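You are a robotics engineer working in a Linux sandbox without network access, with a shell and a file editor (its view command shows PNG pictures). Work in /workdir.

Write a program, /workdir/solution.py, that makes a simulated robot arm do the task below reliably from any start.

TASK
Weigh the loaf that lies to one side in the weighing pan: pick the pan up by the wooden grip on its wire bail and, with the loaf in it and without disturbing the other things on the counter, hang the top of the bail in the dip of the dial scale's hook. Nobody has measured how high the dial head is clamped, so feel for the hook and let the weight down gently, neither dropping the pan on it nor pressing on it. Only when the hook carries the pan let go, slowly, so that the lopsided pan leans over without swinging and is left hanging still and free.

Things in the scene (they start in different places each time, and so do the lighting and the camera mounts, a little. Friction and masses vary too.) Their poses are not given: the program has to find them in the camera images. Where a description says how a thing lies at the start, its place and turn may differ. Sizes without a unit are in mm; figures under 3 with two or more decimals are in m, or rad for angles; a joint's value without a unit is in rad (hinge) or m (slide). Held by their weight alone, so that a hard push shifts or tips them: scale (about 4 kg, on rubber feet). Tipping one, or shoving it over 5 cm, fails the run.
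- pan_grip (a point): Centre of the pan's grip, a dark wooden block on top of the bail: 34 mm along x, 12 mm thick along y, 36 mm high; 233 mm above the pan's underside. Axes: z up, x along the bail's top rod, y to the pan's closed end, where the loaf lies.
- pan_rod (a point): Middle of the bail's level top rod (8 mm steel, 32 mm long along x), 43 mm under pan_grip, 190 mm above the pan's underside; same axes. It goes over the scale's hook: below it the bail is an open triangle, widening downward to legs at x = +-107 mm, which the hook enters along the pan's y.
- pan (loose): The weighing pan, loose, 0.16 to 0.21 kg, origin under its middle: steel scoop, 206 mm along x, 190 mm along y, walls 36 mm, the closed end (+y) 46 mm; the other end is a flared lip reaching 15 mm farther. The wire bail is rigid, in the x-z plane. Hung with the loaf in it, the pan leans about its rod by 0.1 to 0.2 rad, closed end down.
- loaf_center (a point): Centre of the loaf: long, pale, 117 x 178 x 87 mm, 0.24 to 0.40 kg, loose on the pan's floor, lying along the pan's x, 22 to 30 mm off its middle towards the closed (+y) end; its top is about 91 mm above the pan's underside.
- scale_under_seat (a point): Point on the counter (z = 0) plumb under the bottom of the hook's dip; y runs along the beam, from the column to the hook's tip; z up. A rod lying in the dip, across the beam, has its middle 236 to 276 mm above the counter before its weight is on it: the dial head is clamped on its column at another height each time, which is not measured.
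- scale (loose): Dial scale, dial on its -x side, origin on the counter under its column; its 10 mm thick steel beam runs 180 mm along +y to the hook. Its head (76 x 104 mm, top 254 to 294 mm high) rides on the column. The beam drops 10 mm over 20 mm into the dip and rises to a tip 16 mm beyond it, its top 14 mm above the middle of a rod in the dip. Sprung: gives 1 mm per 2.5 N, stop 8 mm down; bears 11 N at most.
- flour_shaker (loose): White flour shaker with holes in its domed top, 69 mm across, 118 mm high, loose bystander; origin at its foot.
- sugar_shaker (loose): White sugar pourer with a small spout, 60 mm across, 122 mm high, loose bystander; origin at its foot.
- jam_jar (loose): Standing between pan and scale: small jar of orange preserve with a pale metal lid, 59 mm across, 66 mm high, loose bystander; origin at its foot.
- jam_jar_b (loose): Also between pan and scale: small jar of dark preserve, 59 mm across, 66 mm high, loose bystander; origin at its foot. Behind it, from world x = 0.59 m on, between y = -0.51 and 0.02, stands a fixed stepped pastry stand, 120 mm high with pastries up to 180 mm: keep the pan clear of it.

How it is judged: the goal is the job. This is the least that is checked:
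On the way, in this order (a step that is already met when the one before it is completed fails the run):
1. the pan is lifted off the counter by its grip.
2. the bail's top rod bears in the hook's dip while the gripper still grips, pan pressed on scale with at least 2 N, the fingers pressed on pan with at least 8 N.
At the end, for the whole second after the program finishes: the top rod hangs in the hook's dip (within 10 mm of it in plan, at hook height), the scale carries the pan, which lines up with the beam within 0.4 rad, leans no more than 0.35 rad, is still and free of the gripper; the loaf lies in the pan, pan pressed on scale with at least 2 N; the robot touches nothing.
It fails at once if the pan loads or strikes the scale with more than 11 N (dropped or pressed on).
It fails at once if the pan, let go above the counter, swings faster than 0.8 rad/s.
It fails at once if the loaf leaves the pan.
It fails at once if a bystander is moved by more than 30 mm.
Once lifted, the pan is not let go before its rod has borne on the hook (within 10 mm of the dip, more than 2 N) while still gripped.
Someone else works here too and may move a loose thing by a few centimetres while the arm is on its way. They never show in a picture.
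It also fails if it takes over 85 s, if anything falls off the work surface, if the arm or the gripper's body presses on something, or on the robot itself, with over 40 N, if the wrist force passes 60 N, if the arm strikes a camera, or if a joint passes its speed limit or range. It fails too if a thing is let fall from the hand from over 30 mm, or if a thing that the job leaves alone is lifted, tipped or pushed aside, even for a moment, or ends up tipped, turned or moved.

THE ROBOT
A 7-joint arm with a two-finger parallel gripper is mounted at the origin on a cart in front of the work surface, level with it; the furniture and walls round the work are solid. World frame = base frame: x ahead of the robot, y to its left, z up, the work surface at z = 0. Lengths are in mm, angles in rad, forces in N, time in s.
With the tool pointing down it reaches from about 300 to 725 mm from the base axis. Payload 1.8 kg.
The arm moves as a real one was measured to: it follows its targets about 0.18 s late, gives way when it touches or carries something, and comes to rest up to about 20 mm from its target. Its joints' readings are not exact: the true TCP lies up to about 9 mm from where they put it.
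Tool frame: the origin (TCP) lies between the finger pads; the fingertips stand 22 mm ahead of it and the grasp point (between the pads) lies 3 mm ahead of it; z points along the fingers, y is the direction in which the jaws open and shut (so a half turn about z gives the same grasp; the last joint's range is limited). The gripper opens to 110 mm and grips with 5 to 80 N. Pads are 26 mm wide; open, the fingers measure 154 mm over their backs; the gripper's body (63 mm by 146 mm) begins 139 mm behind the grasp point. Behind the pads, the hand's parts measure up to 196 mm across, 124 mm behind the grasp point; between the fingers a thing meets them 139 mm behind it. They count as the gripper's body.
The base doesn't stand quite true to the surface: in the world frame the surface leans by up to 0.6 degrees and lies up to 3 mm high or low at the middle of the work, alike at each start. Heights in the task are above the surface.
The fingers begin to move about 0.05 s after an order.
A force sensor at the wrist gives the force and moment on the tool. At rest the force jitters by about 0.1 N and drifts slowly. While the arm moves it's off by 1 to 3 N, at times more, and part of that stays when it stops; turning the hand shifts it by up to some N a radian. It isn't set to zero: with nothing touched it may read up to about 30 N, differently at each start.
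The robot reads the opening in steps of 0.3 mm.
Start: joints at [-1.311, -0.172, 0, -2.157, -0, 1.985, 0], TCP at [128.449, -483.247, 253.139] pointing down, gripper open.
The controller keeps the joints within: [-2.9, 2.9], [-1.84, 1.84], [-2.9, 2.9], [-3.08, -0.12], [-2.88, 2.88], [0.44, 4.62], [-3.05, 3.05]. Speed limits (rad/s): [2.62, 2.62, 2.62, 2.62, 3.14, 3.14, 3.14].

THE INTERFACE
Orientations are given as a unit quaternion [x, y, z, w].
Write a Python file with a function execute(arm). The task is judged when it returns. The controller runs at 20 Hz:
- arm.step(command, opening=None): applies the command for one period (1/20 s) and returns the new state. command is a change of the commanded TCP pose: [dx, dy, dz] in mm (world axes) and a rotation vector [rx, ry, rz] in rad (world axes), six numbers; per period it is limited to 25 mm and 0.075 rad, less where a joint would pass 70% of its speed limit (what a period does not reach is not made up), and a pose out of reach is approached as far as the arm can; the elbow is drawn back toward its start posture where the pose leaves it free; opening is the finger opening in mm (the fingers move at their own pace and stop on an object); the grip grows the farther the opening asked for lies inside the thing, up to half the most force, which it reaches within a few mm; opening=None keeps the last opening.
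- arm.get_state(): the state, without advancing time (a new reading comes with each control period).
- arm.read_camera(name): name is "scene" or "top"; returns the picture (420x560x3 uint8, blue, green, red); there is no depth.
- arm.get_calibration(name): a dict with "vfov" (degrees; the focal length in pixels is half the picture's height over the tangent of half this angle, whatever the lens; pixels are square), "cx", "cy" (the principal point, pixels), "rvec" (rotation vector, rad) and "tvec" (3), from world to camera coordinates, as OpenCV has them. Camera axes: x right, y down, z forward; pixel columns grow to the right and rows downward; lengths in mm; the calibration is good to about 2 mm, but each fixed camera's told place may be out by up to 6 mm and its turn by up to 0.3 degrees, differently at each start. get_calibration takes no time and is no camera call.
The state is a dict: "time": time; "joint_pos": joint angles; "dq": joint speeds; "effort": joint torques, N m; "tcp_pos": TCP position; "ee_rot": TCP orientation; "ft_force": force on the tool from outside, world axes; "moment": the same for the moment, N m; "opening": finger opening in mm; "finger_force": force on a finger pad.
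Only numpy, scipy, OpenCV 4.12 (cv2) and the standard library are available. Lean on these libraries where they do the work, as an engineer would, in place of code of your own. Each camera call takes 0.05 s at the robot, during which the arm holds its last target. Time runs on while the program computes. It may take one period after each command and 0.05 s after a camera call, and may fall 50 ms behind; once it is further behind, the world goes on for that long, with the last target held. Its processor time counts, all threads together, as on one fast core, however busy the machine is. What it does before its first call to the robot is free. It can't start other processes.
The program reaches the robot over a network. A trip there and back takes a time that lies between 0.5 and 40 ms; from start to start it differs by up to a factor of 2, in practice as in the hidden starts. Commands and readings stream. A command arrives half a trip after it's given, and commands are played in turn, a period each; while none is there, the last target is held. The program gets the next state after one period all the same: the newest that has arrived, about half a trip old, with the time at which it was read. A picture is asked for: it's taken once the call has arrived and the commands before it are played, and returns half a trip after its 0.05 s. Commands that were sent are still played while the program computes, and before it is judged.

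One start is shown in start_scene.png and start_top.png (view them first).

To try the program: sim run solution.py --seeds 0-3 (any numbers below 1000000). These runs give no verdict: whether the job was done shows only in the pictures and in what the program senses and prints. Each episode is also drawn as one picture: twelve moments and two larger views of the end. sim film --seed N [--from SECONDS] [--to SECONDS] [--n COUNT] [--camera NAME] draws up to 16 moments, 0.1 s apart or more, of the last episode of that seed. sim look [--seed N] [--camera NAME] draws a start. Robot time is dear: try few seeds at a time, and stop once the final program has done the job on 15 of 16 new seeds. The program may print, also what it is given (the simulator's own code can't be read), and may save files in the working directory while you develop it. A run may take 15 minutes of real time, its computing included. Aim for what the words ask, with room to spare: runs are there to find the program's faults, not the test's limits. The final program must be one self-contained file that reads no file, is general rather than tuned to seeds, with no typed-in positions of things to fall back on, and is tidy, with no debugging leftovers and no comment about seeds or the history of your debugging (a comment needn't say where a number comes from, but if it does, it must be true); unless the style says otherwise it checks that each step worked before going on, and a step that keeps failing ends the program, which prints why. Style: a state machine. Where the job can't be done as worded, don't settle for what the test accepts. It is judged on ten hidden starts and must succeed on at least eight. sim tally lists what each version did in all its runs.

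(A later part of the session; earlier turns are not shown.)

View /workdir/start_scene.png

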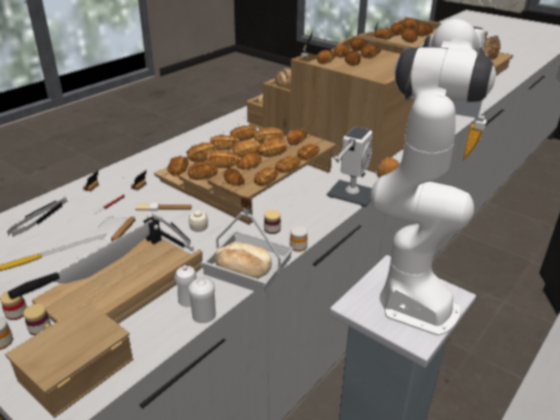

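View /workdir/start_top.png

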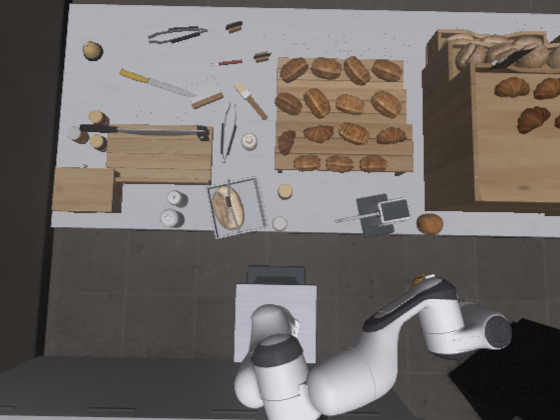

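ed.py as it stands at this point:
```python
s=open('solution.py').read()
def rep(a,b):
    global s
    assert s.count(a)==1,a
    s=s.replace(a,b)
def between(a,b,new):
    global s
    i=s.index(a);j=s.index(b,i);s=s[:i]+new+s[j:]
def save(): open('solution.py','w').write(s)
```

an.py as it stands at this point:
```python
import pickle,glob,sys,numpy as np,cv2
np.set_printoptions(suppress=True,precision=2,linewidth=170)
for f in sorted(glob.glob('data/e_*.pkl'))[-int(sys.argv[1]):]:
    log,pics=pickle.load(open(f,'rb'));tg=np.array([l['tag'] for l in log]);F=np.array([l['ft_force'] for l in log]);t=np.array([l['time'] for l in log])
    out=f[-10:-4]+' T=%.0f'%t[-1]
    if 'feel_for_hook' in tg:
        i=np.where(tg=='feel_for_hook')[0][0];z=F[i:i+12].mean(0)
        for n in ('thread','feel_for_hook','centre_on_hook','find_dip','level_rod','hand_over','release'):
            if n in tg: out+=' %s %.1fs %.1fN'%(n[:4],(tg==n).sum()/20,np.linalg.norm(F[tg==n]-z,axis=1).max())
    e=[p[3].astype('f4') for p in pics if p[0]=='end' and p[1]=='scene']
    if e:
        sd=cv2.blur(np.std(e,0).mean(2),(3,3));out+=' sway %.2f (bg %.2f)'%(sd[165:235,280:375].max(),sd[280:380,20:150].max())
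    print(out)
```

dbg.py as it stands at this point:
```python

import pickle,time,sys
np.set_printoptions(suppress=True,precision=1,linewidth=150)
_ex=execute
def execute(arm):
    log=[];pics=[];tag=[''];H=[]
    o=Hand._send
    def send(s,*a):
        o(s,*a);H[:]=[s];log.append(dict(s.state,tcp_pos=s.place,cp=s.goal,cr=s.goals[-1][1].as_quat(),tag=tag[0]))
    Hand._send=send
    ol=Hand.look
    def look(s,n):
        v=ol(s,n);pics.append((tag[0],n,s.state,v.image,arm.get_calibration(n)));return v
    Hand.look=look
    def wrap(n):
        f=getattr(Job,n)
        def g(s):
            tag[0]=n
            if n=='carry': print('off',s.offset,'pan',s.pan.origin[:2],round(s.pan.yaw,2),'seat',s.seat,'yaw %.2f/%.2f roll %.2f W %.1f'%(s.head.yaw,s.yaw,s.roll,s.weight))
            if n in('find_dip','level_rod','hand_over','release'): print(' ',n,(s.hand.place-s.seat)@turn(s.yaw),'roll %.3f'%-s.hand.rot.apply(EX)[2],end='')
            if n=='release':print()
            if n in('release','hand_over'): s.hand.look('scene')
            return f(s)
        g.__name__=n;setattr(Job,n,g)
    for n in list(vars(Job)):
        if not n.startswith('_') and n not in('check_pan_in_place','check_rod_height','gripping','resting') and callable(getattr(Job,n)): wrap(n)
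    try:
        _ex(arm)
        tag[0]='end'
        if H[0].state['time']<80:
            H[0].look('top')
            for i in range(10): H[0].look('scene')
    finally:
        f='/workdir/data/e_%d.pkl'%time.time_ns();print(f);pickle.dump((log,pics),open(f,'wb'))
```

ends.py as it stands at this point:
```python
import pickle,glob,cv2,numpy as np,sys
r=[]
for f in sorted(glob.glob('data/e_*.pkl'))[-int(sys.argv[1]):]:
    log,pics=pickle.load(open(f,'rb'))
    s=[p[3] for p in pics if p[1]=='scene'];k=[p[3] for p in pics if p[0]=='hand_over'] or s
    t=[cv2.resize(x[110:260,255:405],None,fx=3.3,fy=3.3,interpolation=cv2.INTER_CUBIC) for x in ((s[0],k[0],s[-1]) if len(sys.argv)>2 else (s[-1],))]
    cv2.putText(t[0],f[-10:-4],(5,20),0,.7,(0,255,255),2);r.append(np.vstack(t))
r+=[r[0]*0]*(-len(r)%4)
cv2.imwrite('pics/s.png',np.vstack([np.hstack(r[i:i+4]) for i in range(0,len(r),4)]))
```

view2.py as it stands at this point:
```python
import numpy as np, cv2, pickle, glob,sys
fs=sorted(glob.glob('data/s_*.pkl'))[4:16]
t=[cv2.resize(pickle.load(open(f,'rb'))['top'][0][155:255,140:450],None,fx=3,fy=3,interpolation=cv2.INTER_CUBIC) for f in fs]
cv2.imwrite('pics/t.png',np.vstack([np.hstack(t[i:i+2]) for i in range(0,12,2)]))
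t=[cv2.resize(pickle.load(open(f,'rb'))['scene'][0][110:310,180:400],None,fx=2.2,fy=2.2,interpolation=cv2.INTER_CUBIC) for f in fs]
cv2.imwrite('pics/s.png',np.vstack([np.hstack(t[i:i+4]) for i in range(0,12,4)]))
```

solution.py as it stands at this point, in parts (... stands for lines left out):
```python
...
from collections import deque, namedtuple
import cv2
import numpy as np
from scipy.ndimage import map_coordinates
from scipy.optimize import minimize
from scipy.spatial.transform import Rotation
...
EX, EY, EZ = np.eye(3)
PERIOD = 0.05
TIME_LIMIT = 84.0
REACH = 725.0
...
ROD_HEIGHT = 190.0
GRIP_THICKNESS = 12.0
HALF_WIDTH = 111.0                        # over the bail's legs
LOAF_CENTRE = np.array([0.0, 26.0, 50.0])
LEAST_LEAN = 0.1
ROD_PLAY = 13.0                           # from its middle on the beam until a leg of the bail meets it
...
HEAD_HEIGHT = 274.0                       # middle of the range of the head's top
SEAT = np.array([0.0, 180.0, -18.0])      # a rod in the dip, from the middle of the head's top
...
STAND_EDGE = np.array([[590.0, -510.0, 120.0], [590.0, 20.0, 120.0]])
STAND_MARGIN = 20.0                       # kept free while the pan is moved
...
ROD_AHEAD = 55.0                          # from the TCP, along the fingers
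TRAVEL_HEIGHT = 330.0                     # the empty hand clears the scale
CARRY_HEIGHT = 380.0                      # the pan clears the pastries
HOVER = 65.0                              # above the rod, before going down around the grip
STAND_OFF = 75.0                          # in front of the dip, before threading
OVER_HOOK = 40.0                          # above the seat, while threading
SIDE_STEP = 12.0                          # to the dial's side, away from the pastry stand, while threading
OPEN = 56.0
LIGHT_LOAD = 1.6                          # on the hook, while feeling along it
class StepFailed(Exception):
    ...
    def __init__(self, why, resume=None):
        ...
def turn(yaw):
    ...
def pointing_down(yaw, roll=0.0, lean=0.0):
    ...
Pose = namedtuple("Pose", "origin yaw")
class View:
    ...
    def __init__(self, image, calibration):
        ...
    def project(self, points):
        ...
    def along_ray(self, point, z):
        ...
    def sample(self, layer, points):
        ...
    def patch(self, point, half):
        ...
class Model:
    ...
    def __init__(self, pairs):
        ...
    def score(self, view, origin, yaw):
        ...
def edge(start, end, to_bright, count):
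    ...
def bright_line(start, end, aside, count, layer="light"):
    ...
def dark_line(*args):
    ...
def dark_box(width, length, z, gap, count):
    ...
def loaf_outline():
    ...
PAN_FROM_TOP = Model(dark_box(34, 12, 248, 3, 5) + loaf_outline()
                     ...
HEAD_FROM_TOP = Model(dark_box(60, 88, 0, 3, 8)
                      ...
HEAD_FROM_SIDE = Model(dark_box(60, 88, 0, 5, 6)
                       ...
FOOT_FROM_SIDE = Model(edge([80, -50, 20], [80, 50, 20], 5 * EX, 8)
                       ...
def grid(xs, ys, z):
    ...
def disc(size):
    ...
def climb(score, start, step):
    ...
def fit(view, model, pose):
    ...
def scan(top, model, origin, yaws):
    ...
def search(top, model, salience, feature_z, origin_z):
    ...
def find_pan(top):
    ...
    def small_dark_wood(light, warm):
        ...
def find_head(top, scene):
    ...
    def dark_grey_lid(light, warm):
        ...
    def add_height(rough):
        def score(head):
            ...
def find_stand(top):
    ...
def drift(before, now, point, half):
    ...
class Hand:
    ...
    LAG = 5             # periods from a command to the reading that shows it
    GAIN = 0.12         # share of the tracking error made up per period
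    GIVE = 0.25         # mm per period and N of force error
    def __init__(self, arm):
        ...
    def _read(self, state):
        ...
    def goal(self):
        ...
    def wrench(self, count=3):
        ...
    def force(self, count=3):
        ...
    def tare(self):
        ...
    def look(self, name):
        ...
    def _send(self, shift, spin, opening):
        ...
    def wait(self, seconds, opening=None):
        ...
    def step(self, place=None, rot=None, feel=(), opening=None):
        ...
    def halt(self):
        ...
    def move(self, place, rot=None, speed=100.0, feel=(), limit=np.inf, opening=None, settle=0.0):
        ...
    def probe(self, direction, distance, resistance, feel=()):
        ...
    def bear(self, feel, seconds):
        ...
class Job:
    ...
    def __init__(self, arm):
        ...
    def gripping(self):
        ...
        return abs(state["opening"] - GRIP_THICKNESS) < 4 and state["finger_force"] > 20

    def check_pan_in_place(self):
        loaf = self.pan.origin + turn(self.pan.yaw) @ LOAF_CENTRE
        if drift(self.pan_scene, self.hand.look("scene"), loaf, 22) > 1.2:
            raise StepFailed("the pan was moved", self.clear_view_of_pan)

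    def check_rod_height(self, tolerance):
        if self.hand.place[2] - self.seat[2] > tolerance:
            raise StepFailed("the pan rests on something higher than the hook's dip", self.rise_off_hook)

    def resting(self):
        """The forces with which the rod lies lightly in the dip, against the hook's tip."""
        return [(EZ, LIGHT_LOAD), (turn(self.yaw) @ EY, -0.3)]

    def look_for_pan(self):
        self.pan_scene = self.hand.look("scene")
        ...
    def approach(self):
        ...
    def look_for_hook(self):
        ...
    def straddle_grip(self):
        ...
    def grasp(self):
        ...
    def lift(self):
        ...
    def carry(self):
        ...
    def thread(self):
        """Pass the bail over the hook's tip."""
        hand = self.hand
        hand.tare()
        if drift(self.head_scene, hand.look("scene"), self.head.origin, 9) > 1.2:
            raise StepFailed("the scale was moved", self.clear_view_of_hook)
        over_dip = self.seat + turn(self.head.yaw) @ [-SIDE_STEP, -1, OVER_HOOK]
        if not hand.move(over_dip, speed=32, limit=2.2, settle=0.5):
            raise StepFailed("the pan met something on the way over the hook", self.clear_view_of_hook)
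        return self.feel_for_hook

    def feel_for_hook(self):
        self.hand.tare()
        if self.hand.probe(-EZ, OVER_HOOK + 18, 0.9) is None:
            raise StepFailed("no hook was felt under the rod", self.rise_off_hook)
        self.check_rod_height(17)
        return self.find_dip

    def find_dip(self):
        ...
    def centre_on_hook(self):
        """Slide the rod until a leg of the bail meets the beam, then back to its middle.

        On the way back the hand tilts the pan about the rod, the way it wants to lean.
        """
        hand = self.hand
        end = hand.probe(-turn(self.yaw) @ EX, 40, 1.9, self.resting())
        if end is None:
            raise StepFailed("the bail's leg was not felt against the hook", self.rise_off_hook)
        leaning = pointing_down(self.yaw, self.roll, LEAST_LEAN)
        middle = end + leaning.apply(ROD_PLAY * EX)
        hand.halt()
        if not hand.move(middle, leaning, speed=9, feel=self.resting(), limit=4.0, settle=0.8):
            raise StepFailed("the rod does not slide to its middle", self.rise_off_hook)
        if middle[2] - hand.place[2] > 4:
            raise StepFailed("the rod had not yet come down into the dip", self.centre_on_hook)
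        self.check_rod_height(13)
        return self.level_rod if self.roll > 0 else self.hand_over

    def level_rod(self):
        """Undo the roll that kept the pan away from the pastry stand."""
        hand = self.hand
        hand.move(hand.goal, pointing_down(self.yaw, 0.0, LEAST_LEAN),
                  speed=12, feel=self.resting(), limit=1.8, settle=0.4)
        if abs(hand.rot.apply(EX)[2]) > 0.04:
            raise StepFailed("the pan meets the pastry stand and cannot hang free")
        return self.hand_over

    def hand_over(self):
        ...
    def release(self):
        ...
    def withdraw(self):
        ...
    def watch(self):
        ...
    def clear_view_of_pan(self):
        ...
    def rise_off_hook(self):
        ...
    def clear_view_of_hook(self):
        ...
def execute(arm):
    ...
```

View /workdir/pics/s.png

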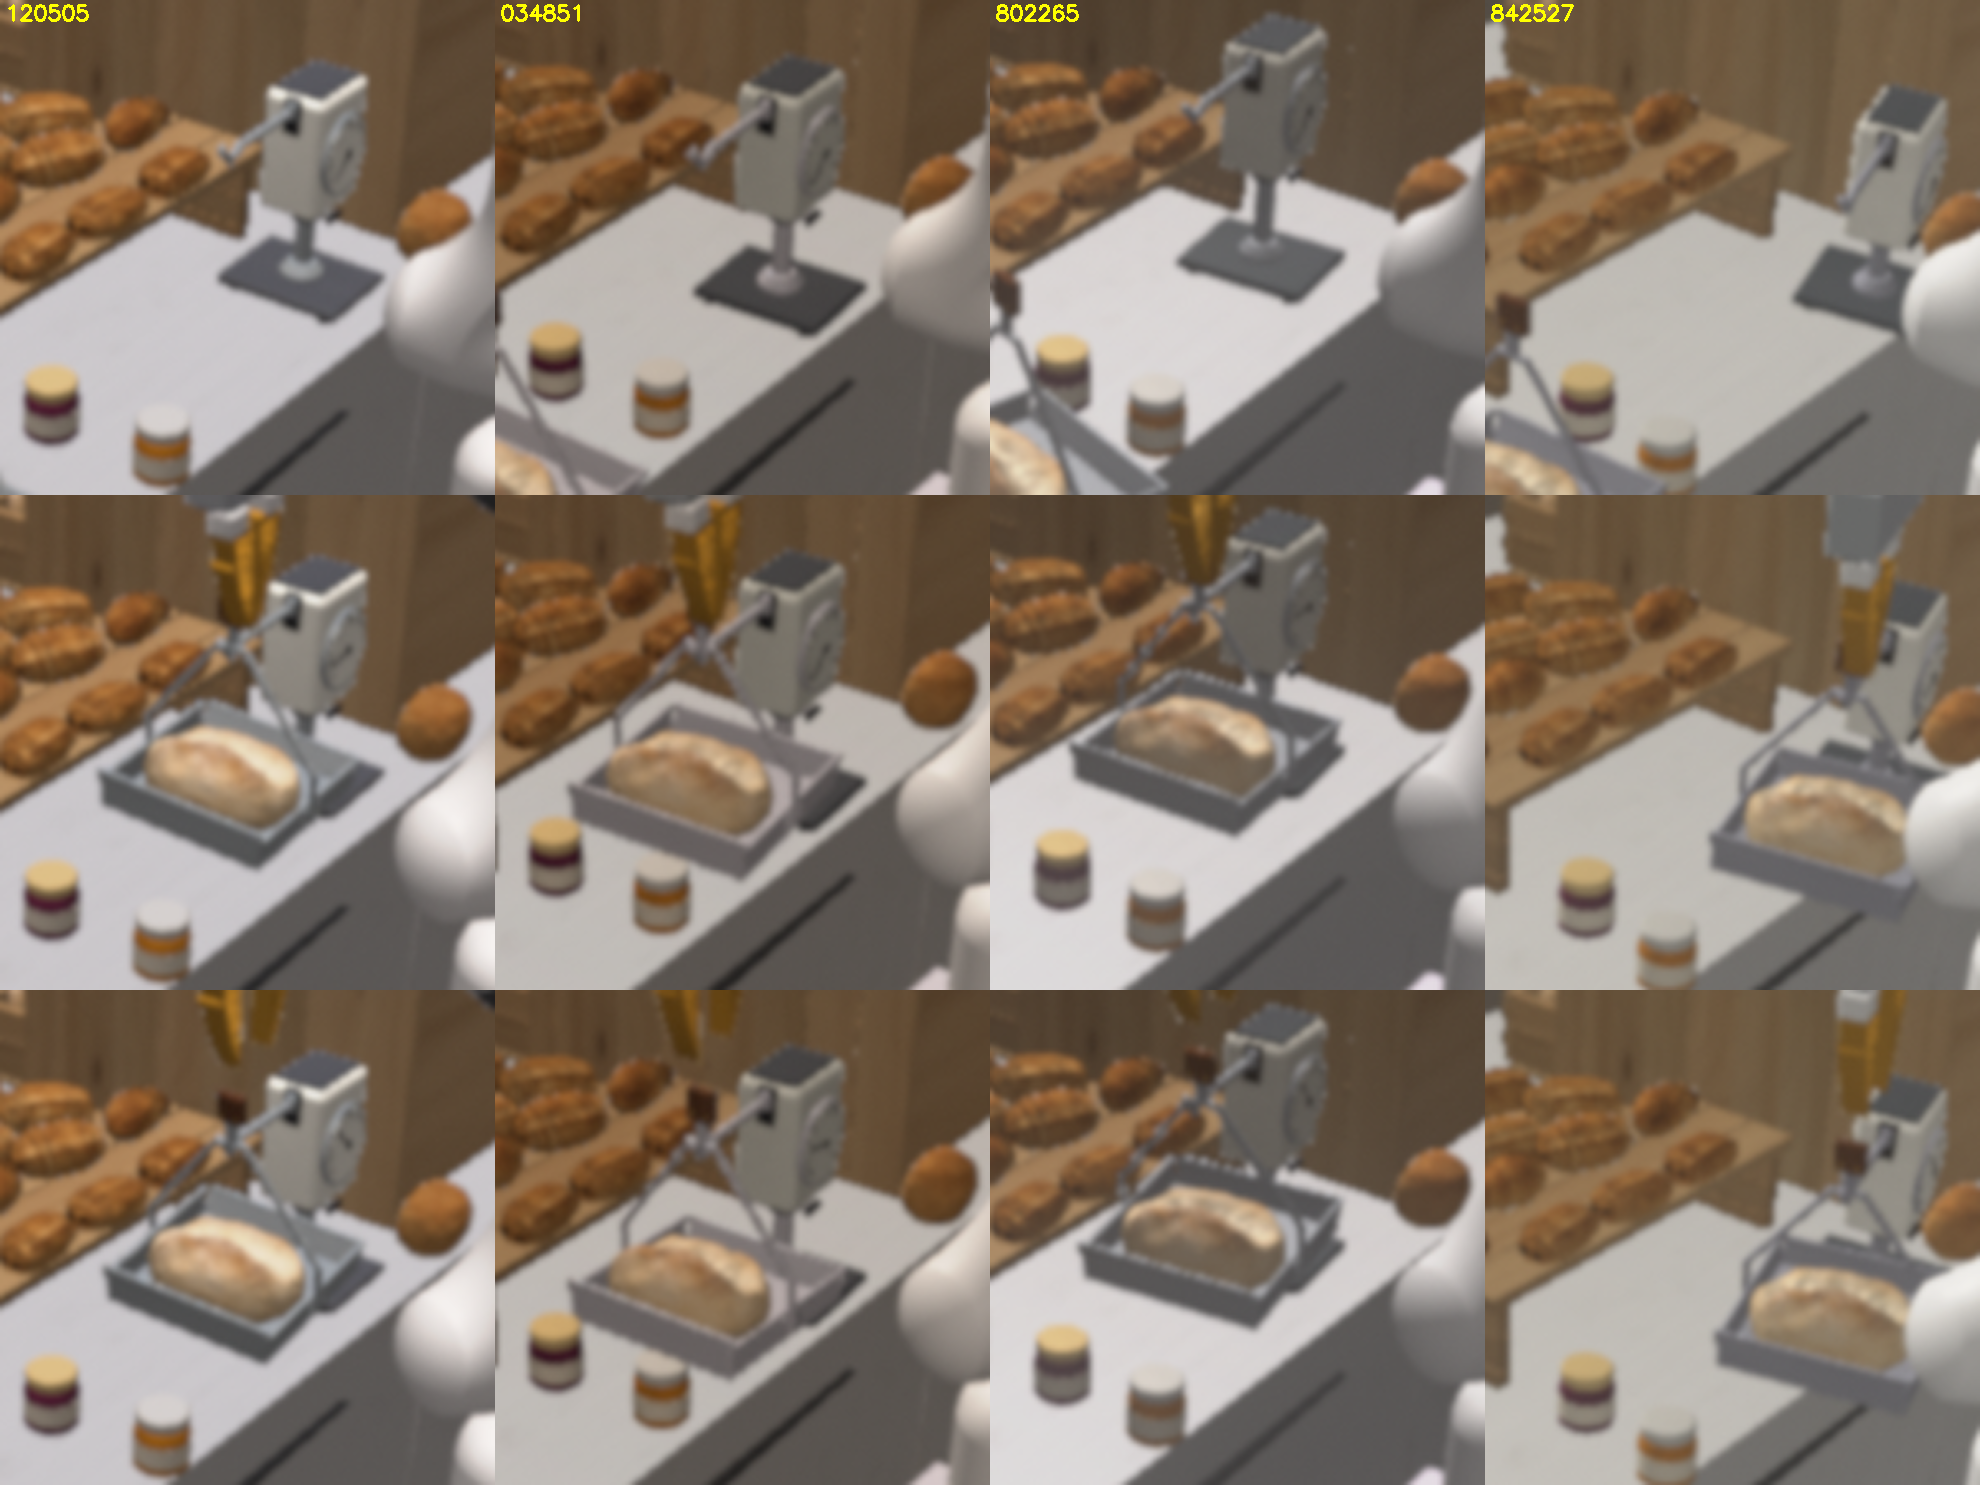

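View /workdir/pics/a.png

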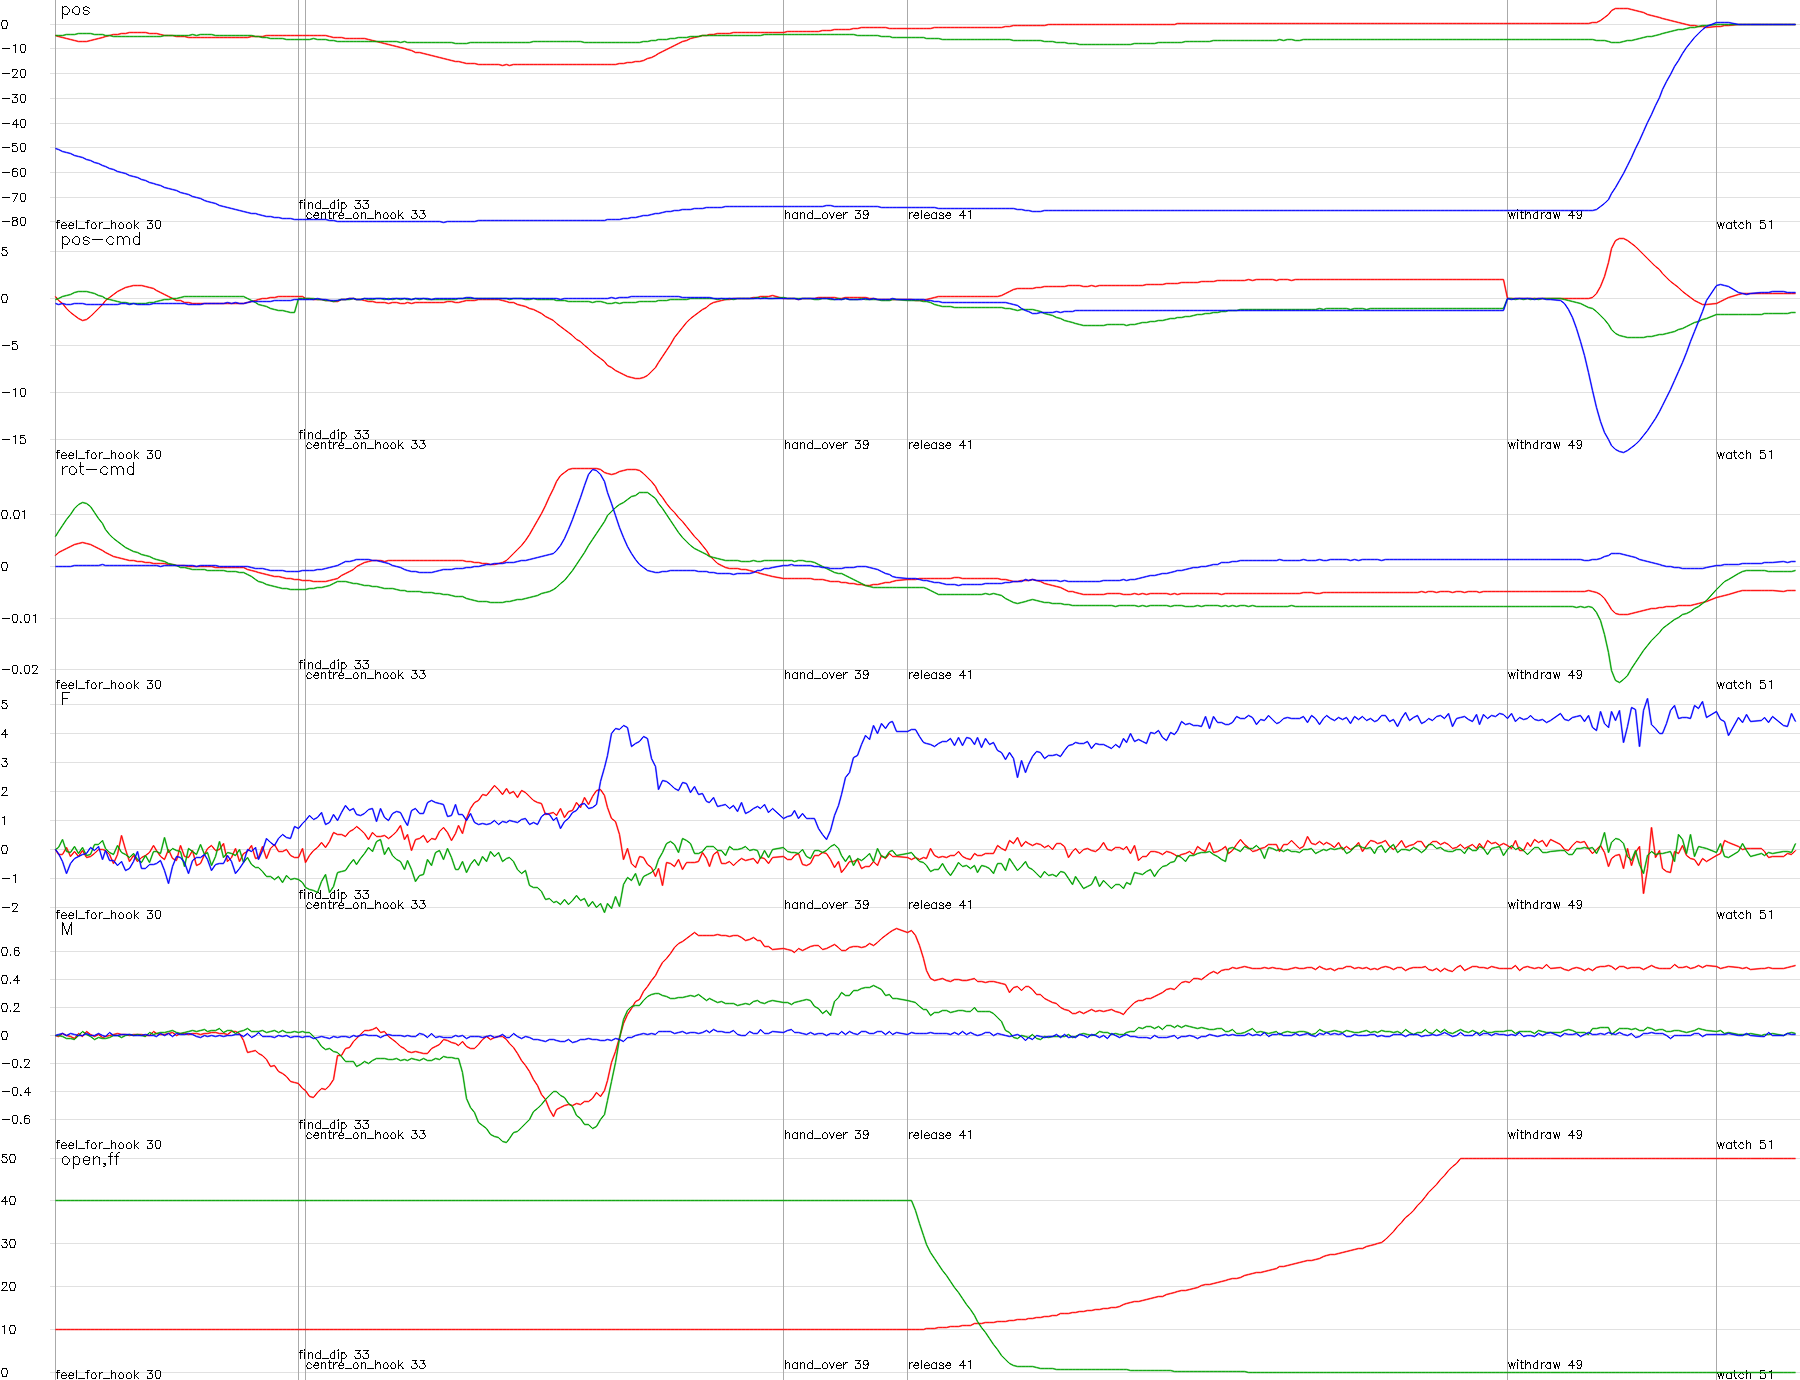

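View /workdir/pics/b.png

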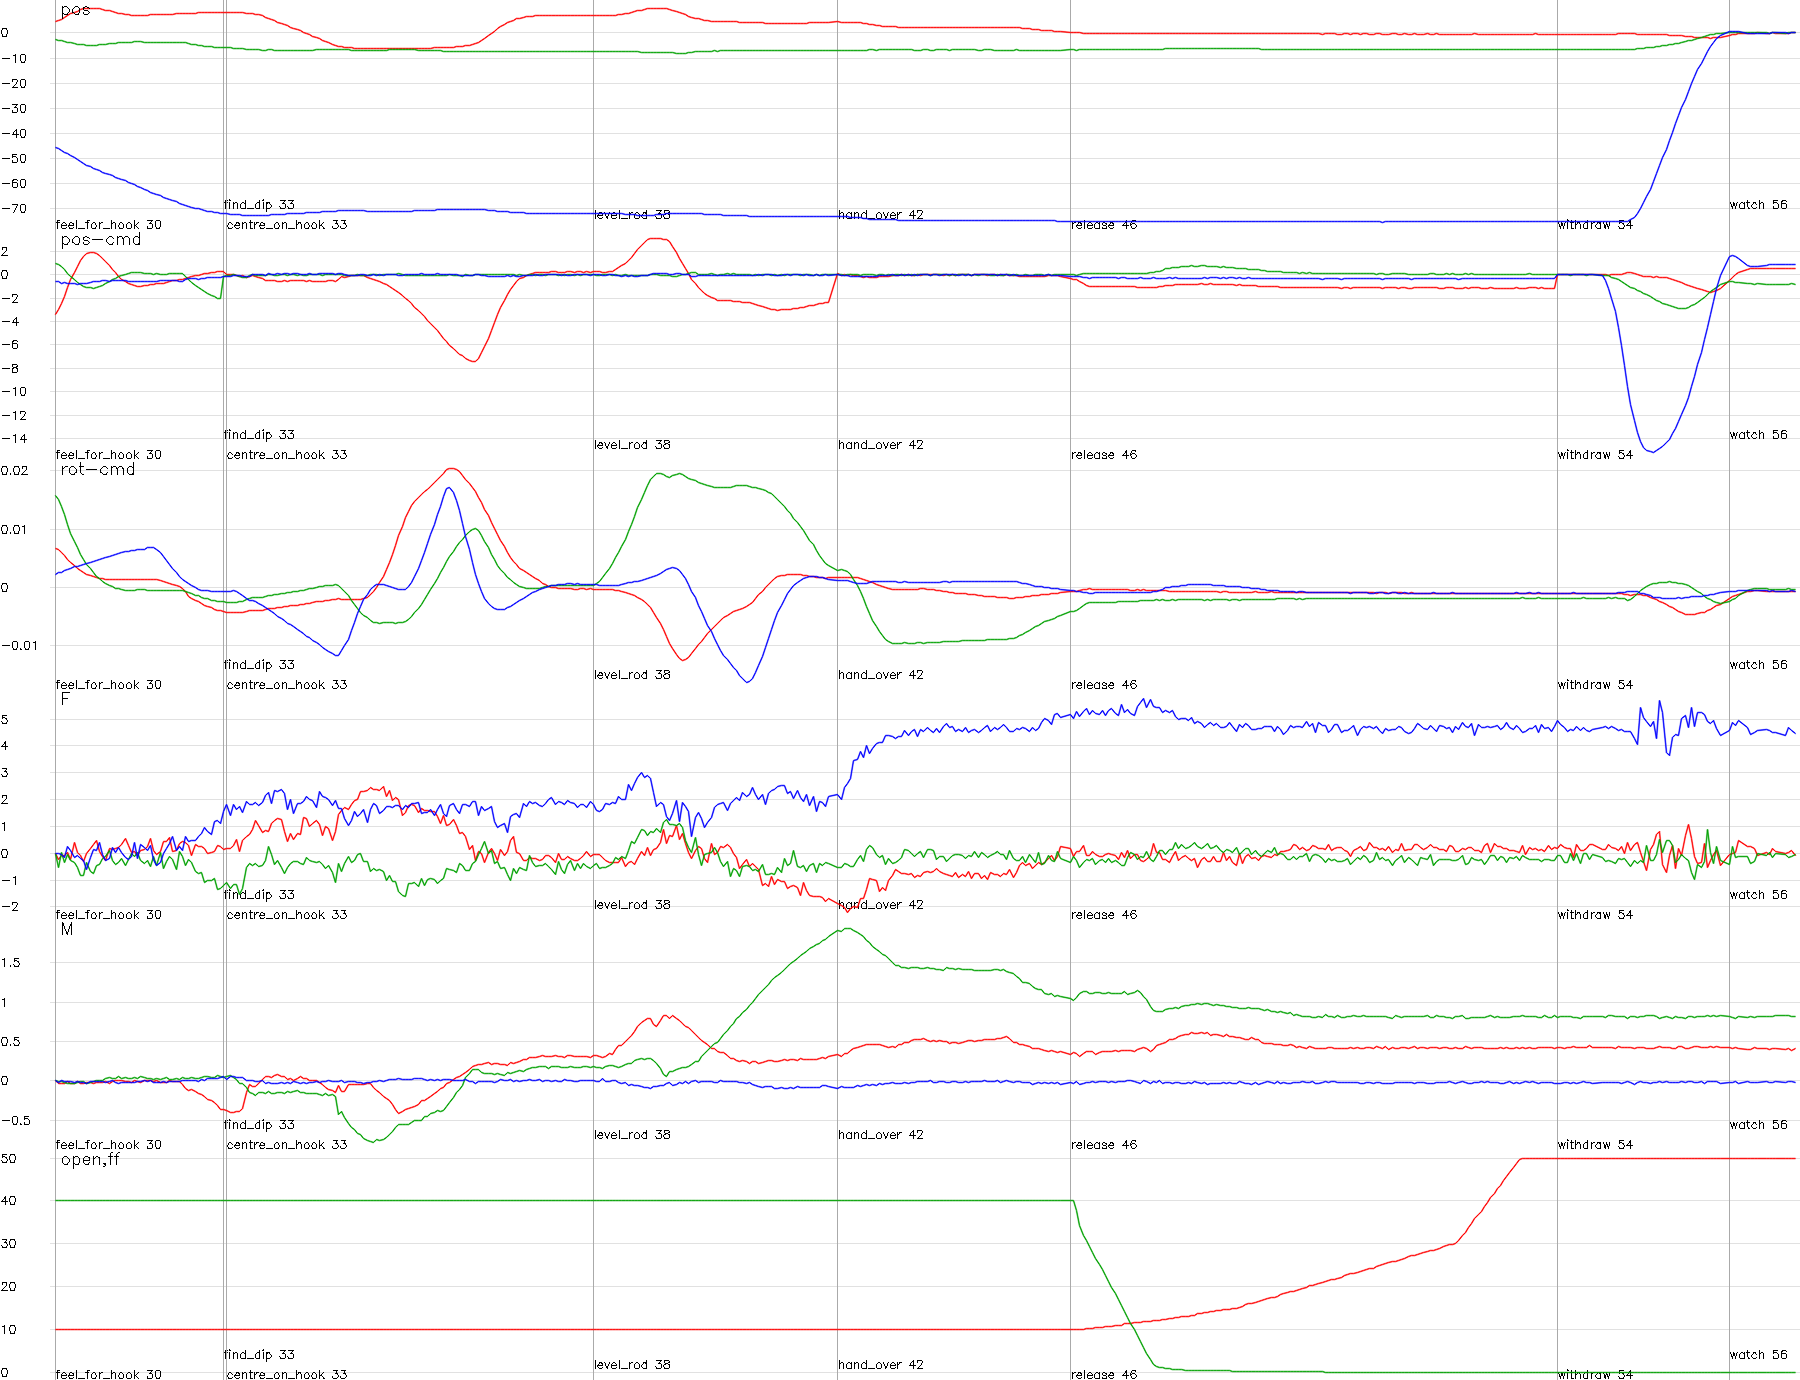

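```bash
cd /workdir; python3 - <<'E'
import ed
from ed import rep,between
between('    def check_rod_height','    def resting','')
rep('''        self.check_rod_height(17)
''','''        if self.hand.place[2] - self.seat[2] > 17:
            raise StepFailed("the pan came down on something higher than the dip", self.rise_off_hook)
''')
rep('''        self.check_rod_height(13)
''','''        if hand.place[2] - middle[2] > 3.5 or hand.place[2] - self.seat[2] > 13:
            raise StepFailed("something stands under the pan, so that it cannot hang free")
''')
rep('''        hand.move(hand.goal, pointing_down(self.yaw, 0.0, LEAST_LEAN),
                  speed=12, feel=self.resting(), limit=1.8, settle=0.4)
        if abs(hand.rot.apply(EX)[2]) > 0.04:
''','''        if not hand.move(hand.goal, pointing_down(self.yaw, 0.0, LEAST_LEAN),
                         speed=12, feel=self.resting(), limit=1.8, settle=0.4):
''')
ed.save()
E
sed -i "s/'check_rod_height',//" dbg.py
cat > inj.py <<'E'

_n={'p':0,'h':0}
_lp,_lh,_fp,_fh=Job.look_for_pan,Job.look_for_hook,find_pan,find_head
def look_for_pan(s):
    r=_lp(s);_n['p']+=1
    if _n['p']==1 and MODE==0:
        s.pan_scene.image=np.roll(s.pan_scene.image,5,1); s.pan=Pose(s.pan.origin+[15,20,0],s.pan.yaw)
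    return r
def look_for_hook(s):
    r=_lh(s);_n['h']+=1
    if MODE==0 and _n['h']==3: s.head_scene.image=np.roll(s.head_scene.image,3,0)
    if MODE==1 and _n['h']==2: s.seat=s.seat+turn(s.yaw)@[0,32,0]
    if MODE==2 and _n['h']==2: s.seat=s.seat+turn(s.yaw)@[-17,-10,0]
    if MODE==3 and _n['h']==2: s.seat=s.seat+turn(s.yaw)@[19,0,0]
    return r
Job.look_for_pan=look_for_pan;Job.look_for_hook=look_for_hook
E
for m in 0 1 2 3; do (cat solution.py; echo MODE=$m; cat inj.py dbg.py) > i$m.py; (sim run i$m.py --seeds $((101+m)) > i$m.log 2>&1 &) ; done; sleep 5; while pgrep -f "sim run" >/dev/null; do sleep 3; done; cat i?.log | grep -v -e drawn -e printed; python3 an.py 4
```

```text
120505 T=56 thre 3.5s 1.7N feel 4.5s 1.5N cent 5.7s 3.0N find 0.1s 1.7N leve 3.0s 2.0N hand 1.3s 4.5N rele 7.7s 4.7N sway 0.50 (bg 0.79)
034851 T=52 thre 3.5s 1.4N feel 4.8s 1.5N cent 6.0s 5.0N find 0.1s 1.7N hand 1.5s 4.9N rele 7.7s 5.2N sway 0.53 (bg 0.87)
802265 T=57 thre 3.5s 1.0N feel 4.8s 1.6N cent 5.8s 2.9N find 0.1s 1.8N leve 3.8s 3.0N hand 3.5s 5.1N rele 7.7s 5.6N sway 0.48 (bg 0.57)
842527 T=55 thre 3.5s 1.3N feel 5.2s 1.4N cent 6.0s 3.3N find 0.9s 2.2N hand 1.9s 5.3N rele 7.7s 5.4N sway 0.75 (bg 0.56)
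```

```bash
cd /workdir; for i in $(seq 200); do [ $(cat i?.log | grep -c ' run$') -ge 4 ] && break; sleep 3; done; cat i?.log | grep -v -e drawn -e printed; python3 an.py 4
```

```text
seed 101: ran (74.99 s, 1.65 s of it while the program computed)
  peaks (forces smoothed over 0.04 s; joint_speed as a share of its limit): {'wrist_N': 6.46, 'joint_speed': 0.25}
    straddle_grip: the pan was moved; trying again.
    off [ 0.8 -2.8 -0.7] pan [441.9 172. ] -0.02 seat [ 423.  -244.5  246.1] yaw 0.21/0.21 roll 0.00 W 5.3
    thread: the scale was moved; trying again.
    off [ 0.8 -2.8 -0.7] pan [441.9 172. ] -0.02 seat [ 423.  -244.5  246.1] yaw 0.21/0.21 roll 0.00 W 5.3
      find_dip [-11.7  -2.4   4.9] roll -0.004  hand_over [-10.1  -4.    4.1] roll 0.000  release [-9.8 -3.9  2.3] roll -0.004
    The pan hangs on the hook.
    /workdir/data/e_1799219768426433135.pkl
1 run
seed 102: ran (80.73 s, 1.02 s of it while the program computed)
  peaks (forces smoothed over 0.04 s; joint_speed as a share of its limit): {'wrist_N': 6.28, 'joint_speed': 0.26}
    off [ 3.1 -6.7  0. ] pan [446.  221.9] 0.3 seat [ 414.7 -212.3  262.2] yaw 0.09/0.09 roll 0.00 W 4.9
    feel_for_hook: no hook was felt under the rod; trying again.
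    off [ 3.1 -6.7  0. ] pan [446.  221.9] 0.3 seat [ 417.8 -244.2  262.2] yaw 0.09/0.09 roll 0.00 W 4.9
      find_dip [-11.9  -2.1   4.2] roll -0.003  hand_over [-12.9  -2.5   4.5] roll 0.000  release [-12.6  -2.4   3. ] roll -0.004
    The pan hangs on the hook.
    /workdir/data/e_1799219781107506414.pkl
1 run
seed 103: ran (66.57 s, 1.09 s of it while the program computed)
  peaks (forces smoothed over 0.04 s; joint_speed as a share of its limit): {'wrist_N': 5.7, 'joint_speed': 0.25}
    off [  3.4 -15.1  -1.3] pan [431.1 162.6] 0.14 seat [ 370.4 -287.9  269.3] yaw 0.28/0.28 roll 0.00 W 4.2
    thread: the scale was moved; trying again.
    off [  3.4 -15.1  -1.3] pan [431.1 162.6] 0.14 seat [ 383.9 -273.6  269.3] yaw 0.28/0.28 roll 0.00 W 4.2
      find_dip [-11.9  -2.1   3.7] roll -0.003  hand_over [-11.3  -3.5   2.7] roll 0.001  release [-10.9  -3.5   1.5] roll -0.002
    The pan hangs on the hook.
    /workdir/data/e_1799219750784643255.pkl
1 run
seed 104: ran (74.95 s, 1.18 s of it while the program computed)
  peaks (forces smoothed over 0.04 s; joint_speed as a share of its limit): {'wrist_N': 5.93, 'joint_speed': 0.25}
    off [ 0.3 -2.  -0.1] pan [444.1 158.7] -0.14 seat [ 429.2 -247.9  247.9] yaw 0.12/0.12 roll 0.00 W 4.8
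    feel_for_hook: the pan came down on something higher than the dip; trying again.
    off [ 0.3 -2.  -0.1] pan [444.1 158.7] -0.14 seat [ 410.3 -250.1  247.9] yaw 0.12/0.12 roll 0.00 W 4.8
      find_dip [-11.8  -2.4   9.6] roll -0.004  hand_over [-15.1  -8.4   3.7] roll 0.001  release [-15.1  -8.3   2.2] roll -0.005
    The pan hangs on the hook.
    /workdir/data/e_1799219761933425797.pkl
1 run
643255 T=64 thre 4.1s 1.4N feel 5.2s 1.4N cent 5.8s 2.9N find 0.5s 1.7N hand 1.0s 4.1N rele 7.7s 4.4N sway 0.50 (bg 0.70)
425797 T=72 thre 7.0s 1.7N feel 8.2s 1.9N cent 5.8s 3.0N find 0.2s 1.7N hand 1.2s 4.7N rele 7.7s 5.1N sway 0.63 (bg 0.77)
433135 T=73 thre 4.0s 1.2N feel 4.8s 1.4N cent 5.7s 3.0N find 0.2s 2.0N hand 2.1s 5.1N rele 7.7s 5.4N sway 1.20 (bg 0.83)
506414 T=78 thre 7.0s 1.8N feel 12.1s 1.4N cent 6.2s 3.1N find 0.3s 2.0N hand 1.5s 5.2N rele 7.7s 5.2N sway 0.75 (bg 0.84)
```

```bash
cd /workdir; cat > dr.py <<'E'
from solution import *
import pickle,glob
np.set_printoptions(suppress=True,precision=2,linewidth=190)
def dr(before, now, point, half):
    margin, zoom = 12, 4
    field, template = (cv2.resize(patch, None, fx=zoom, fy=zoom, interpolation=cv2.INTER_CUBIC) for patch in (now.patch(point, half + margin), before.patch(point, half)))
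    _, l, _, place = cv2.minMaxLoc(cv2.matchTemplate(field, template, cv2.TM_CCOEFF_NORMED))
    return '%.1f/%.2f'%(np.linalg.norm(np.divide(place, zoom) - margin),l)
ims=[]
for f in sorted(glob.glob('data/e_*.pkl'))[-8:]:
    pics=pickle.load(open(f,'rb'))[1]
    for i,p in enumerate(pics):
        if p[0]=='thread':
            S,T,N=[View(q[3],q[4]) for q in pics[i-2:i+1]];h,*_=find_head(T,S)
            print(f[-10:-4],round(h.yaw,2),[dr(S,N,h.origin+turn(h.yaw)@o,k) for o,k in (([0,0,0],9),([-25,-10,0],8),([-35,-15,-20],8))])
            ims.append(cv2.resize(N.patch(h.origin+turn(h.yaw)@[-25,-10,0],24),(245,245)));cv2.rectangle(ims[-1],(80,80),(165,165),(0,255,0))
cv2.imwrite('pics/t.png',np.vstack([np.hstack(ims[:6]),np.hstack(ims[6:12])]))
E
python3 dr.py
```

View /workdir/pics/t.png

```text
120505 0.03 ['0.0/1.00', '0.0/1.00', '0.0/1.00']
034851 0.05 ['0.0/1.00', '0.0/1.00', '0.0/1.00']
802265 0.11 ['0.0/1.00', '0.0/1.00', '0.0/1.00']
842527 0.23 ['0.0/1.00', '0.0/1.00', '0.0/1.00']
643255 0.28 ['1.3/0.63', '0.0/1.00', '0.0/1.00']
643255 0.28 ['0.2/0.99', '0.0/1.00', '0.0/1.00']
425797 0.12 ['0.0/1.00', '0.0/1.00', '0.0/1.00']
425797 0.12 ['0.0/1.00', '0.0/1.00', '0.0/1.00']
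433135 0.21 ['0.0/1.00', '0.0/1.00', '0.0/1.00']
433135 0.21 ['0.0/1.00', '0.0/1.00', '0.0/1.00']
506414 0.09 ['0.0/1.00', '0.0/1.00', '0.0/1.00']
506414 0.09 ['0.0/1.00', '0.0/1.00', '0.0/1.00']
```

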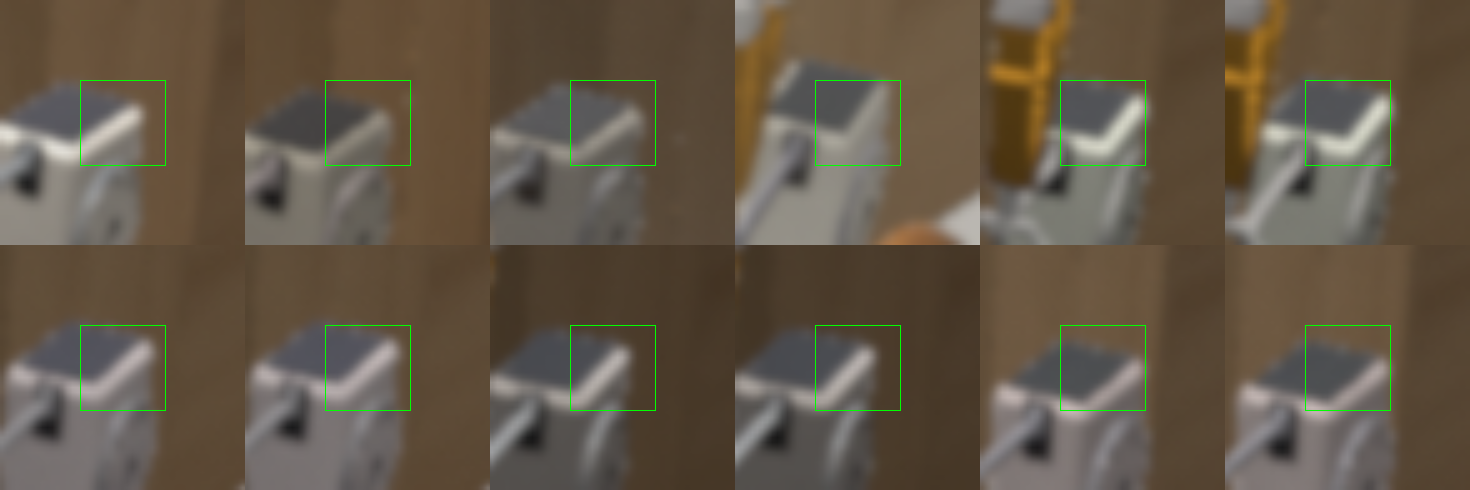

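```bash
cd /workdir; python3 - <<'E'
import ed
from ed import rep,between
rep('''        if drift(self.head_scene, hand.look("scene"), self.head.origin, 9) > 1.2:''','''        unhidden_corner = self.head.origin + turn(self.head.yaw) @ [-25, -10, 0]
        if drift(self.head_scene, hand.look("scene"), unhidden_corner, 8) > 1.2:''')
ed.save()
E
cat solution.py dbg.py > d.py; sim run d.py --seeds 200-207 | grep -v -e drawn -e printed -e peaks; python3 an.py 8; python3 ends.py 8
```

View /workdir/pics/s.png

```text
seed 200: ran (55.0 s, 0.84 s of it while the program computed)
    off [-0.2  2.4 -1.4] pan [441.2 173.4] -0.26 seat [ 455.2 -208.5  260.1] yaw 0.07/0.02 roll 0.00 W 4.6
      find_dip [-11.9  -2.8   3.9] roll -0.004  hand_over [-9.1 -6.8  0.5] roll 0.001  release [-9.  -6.6 -0.9] roll -0.004
    The pan hangs on the hook.
    /workdir/data/e_1799220037119058001.pkl
seed 201: ran (54.83 s, 0.83 s of it while the program computed)
    off [ 2.6 -9.3  0.1] pan [440.7 140.9] 0.23 seat [ 425.8 -251.7  263.5] yaw 0.19/0.19 roll 0.00 W 4.3
      find_dip [-11.9  -2.3   3.2] roll -0.004  hand_over [-9.6 -3.1  3. ] roll 0.000  release [-9.1 -3.1  1.6] roll -0.002
    The pan hangs on the hook.
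    /workdir/data/e_1799220022553332235.pkl
seed 202: ran (56.03 s, 0.8 s of it while the program computed)
    off [ 0.2 -1.9 -0.1] pan [443.9 180.6] -0.17 seat [ 395.3 -259.   247.5] yaw 0.22/0.22 roll 0.00 W 5.2
      find_dip [-12.3  -0.7   3.3] roll -0.001  hand_over [-10.5  -1.1   3.8] roll 0.000  release [-9.9 -1.   2. ] roll -0.003
    The pan hangs on the hook.
    /workdir/data/e_1799220025039475291.pkl
seed 203: ran (57.06 s, 0.84 s of it while the program computed)
    off [  4.7 -13.1  -1.2] pan [431.2 228.8] 0.26 seat [ 383.  -290.5  247.3] yaw 0.31/0.31 roll 0.00 W 4.0
      find_dip [-12.   -1.9   3.6] roll -0.002  hand_over [-12.3  -2.9   3.1] roll 0.000  release [-11.8  -2.9   1.9] roll -0.001
    The pan hangs on the hook.
    /workdir/data/e_1799220039662589828.pkl
seed 204: ran (54.93 s, 0.8 s of it while the program computed)
    off [-1.1  3.4 -0.9] pan [435.2 218.3] 0.11 seat [ 419.7 -257.1  258.7] yaw 0.08/0.08 roll 0.00 W 4.9
      find_dip [-12.   -2.    7.5] roll -0.003  hand_over [-9.8 -4.6  5.4] roll 0.000  release [-9.6 -4.5  3.7] roll -0.004
    The pan hangs on the hook.
    /workdir/data/e_1799220195231782349.pkl
seed 205: ran (55.1 s, 0.81 s of it while the program computed)
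    off [ 0.3 -3.6 -0.5] pan [431.9 171.2] -0.07 seat [ 455.8 -246.3  252.1] yaw 0.10/0.02 roll 0.00 W 4.2
      find_dip [-11.9  -3.2   3.8] roll -0.004  hand_over [-6.3 -4.4  3.6] roll 0.000  release [-6.1 -4.3  2.2] roll -0.003
    The pan hangs on the hook.
    /workdir/data/e_1799220206333350149.pkl
seed 206: ran (55.89 s, 0.81 s of it while the program computed)
    off [ 1.  -3.4 -0.1] pan [429.6 212.8] 0.08 seat [ 458.5 -216.3  271.8] yaw 0.11/0.00 roll 0.01 W 4.9
      find_dip [-11.5  -3.9   7.2] roll 0.008  level_rod [-9.6 -8.5  3.2] roll 0.013  hand_over [-8.2 -8.5  3.3] roll 0.002  release [-8.3 -8.4  1.5] roll -0.003
    The pan hangs on the hook.
    /workdir/data/e_1799220213512132070.pkl
seed 207: ran (55.63 s, 0.8 s of it while the program computed)
    off [ 0.4 -1.5 -0.2] pan [433.1 209.6] 0.09 seat [ 387.5 -252.5  269.9] yaw 0.19/0.19 roll 0.00 W 4.4
      find_dip [-11.8  -2.5   3.5] roll -0.003  hand_over [-12.   -5.3   1.6] roll 0.000  release [-12.   -5.2   0.2] roll -0.003
    The pan hangs on the hook.
    /workdir/data/e_1799220209160129204.pkl
8 run
332235 T=52 thre 3.5s 1.3N feel 5.1s 1.2N cent 6.1s 2.9N find 0.2s 1.5N hand 1.1s 4.4N rele 7.7s 4.5N sway 0.54 (bg 0.83)
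475291 T=54 thre 3.5s 1.2N feel 5.0s 1.1N cent 5.8s 3.2N find 0.7s 2.2N hand 1.4s 5.2N rele 7.7s 5.2N sway 1.03 (bg 0.82)
058001 T=53 thre 3.5s 1.5N feel 5.2s 1.8N cent 5.4s 3.0N find 0.1s 1.7N hand 1.6s 5.4N rele 7.7s 4.7N sway 0.70 (bg 0.72)
589828 T=55 thre 3.5s 1.4N feel 5.2s 1.3N cent 6.2s 3.3N find 0.3s 1.8N hand 1.1s 4.0N rele 7.7s 4.6N sway 0.64 (bg 0.82)
782349 T=53 thre 3.5s 1.5N feel 4.8s 1.2N cent 5.4s 3.1N find 0.3s 1.7N hand 1.1s 4.8N rele 7.7s 5.3N sway 0.57 (bg 0.77)
350149 T=53 thre 3.5s 1.1N feel 5.3s 1.7N cent 5.5s 3.0N find 0.1s 1.7N hand 1.4s 4.2N rele 7.7s 4.4N sway 1.25 (bg 0.76)
129204 T=53 thre 3.5s 1.0N feel 5.2s 1.6N cent 5.7s 3.2N find 0.1s 1.6N hand 1.2s 4.5N rele 7.7s 4.6N sway 0.54 (bg 0.81)
132070 T=53 thre 3.5s 1.2N feel 4.8s 1.3N cent 5.3s 2.9N find 0.1s 1.7N leve 1.0s 2.6N hand 1.7s 4.9N rele 7.7s 5.2N sway 0.51 (bg 0.84)
```

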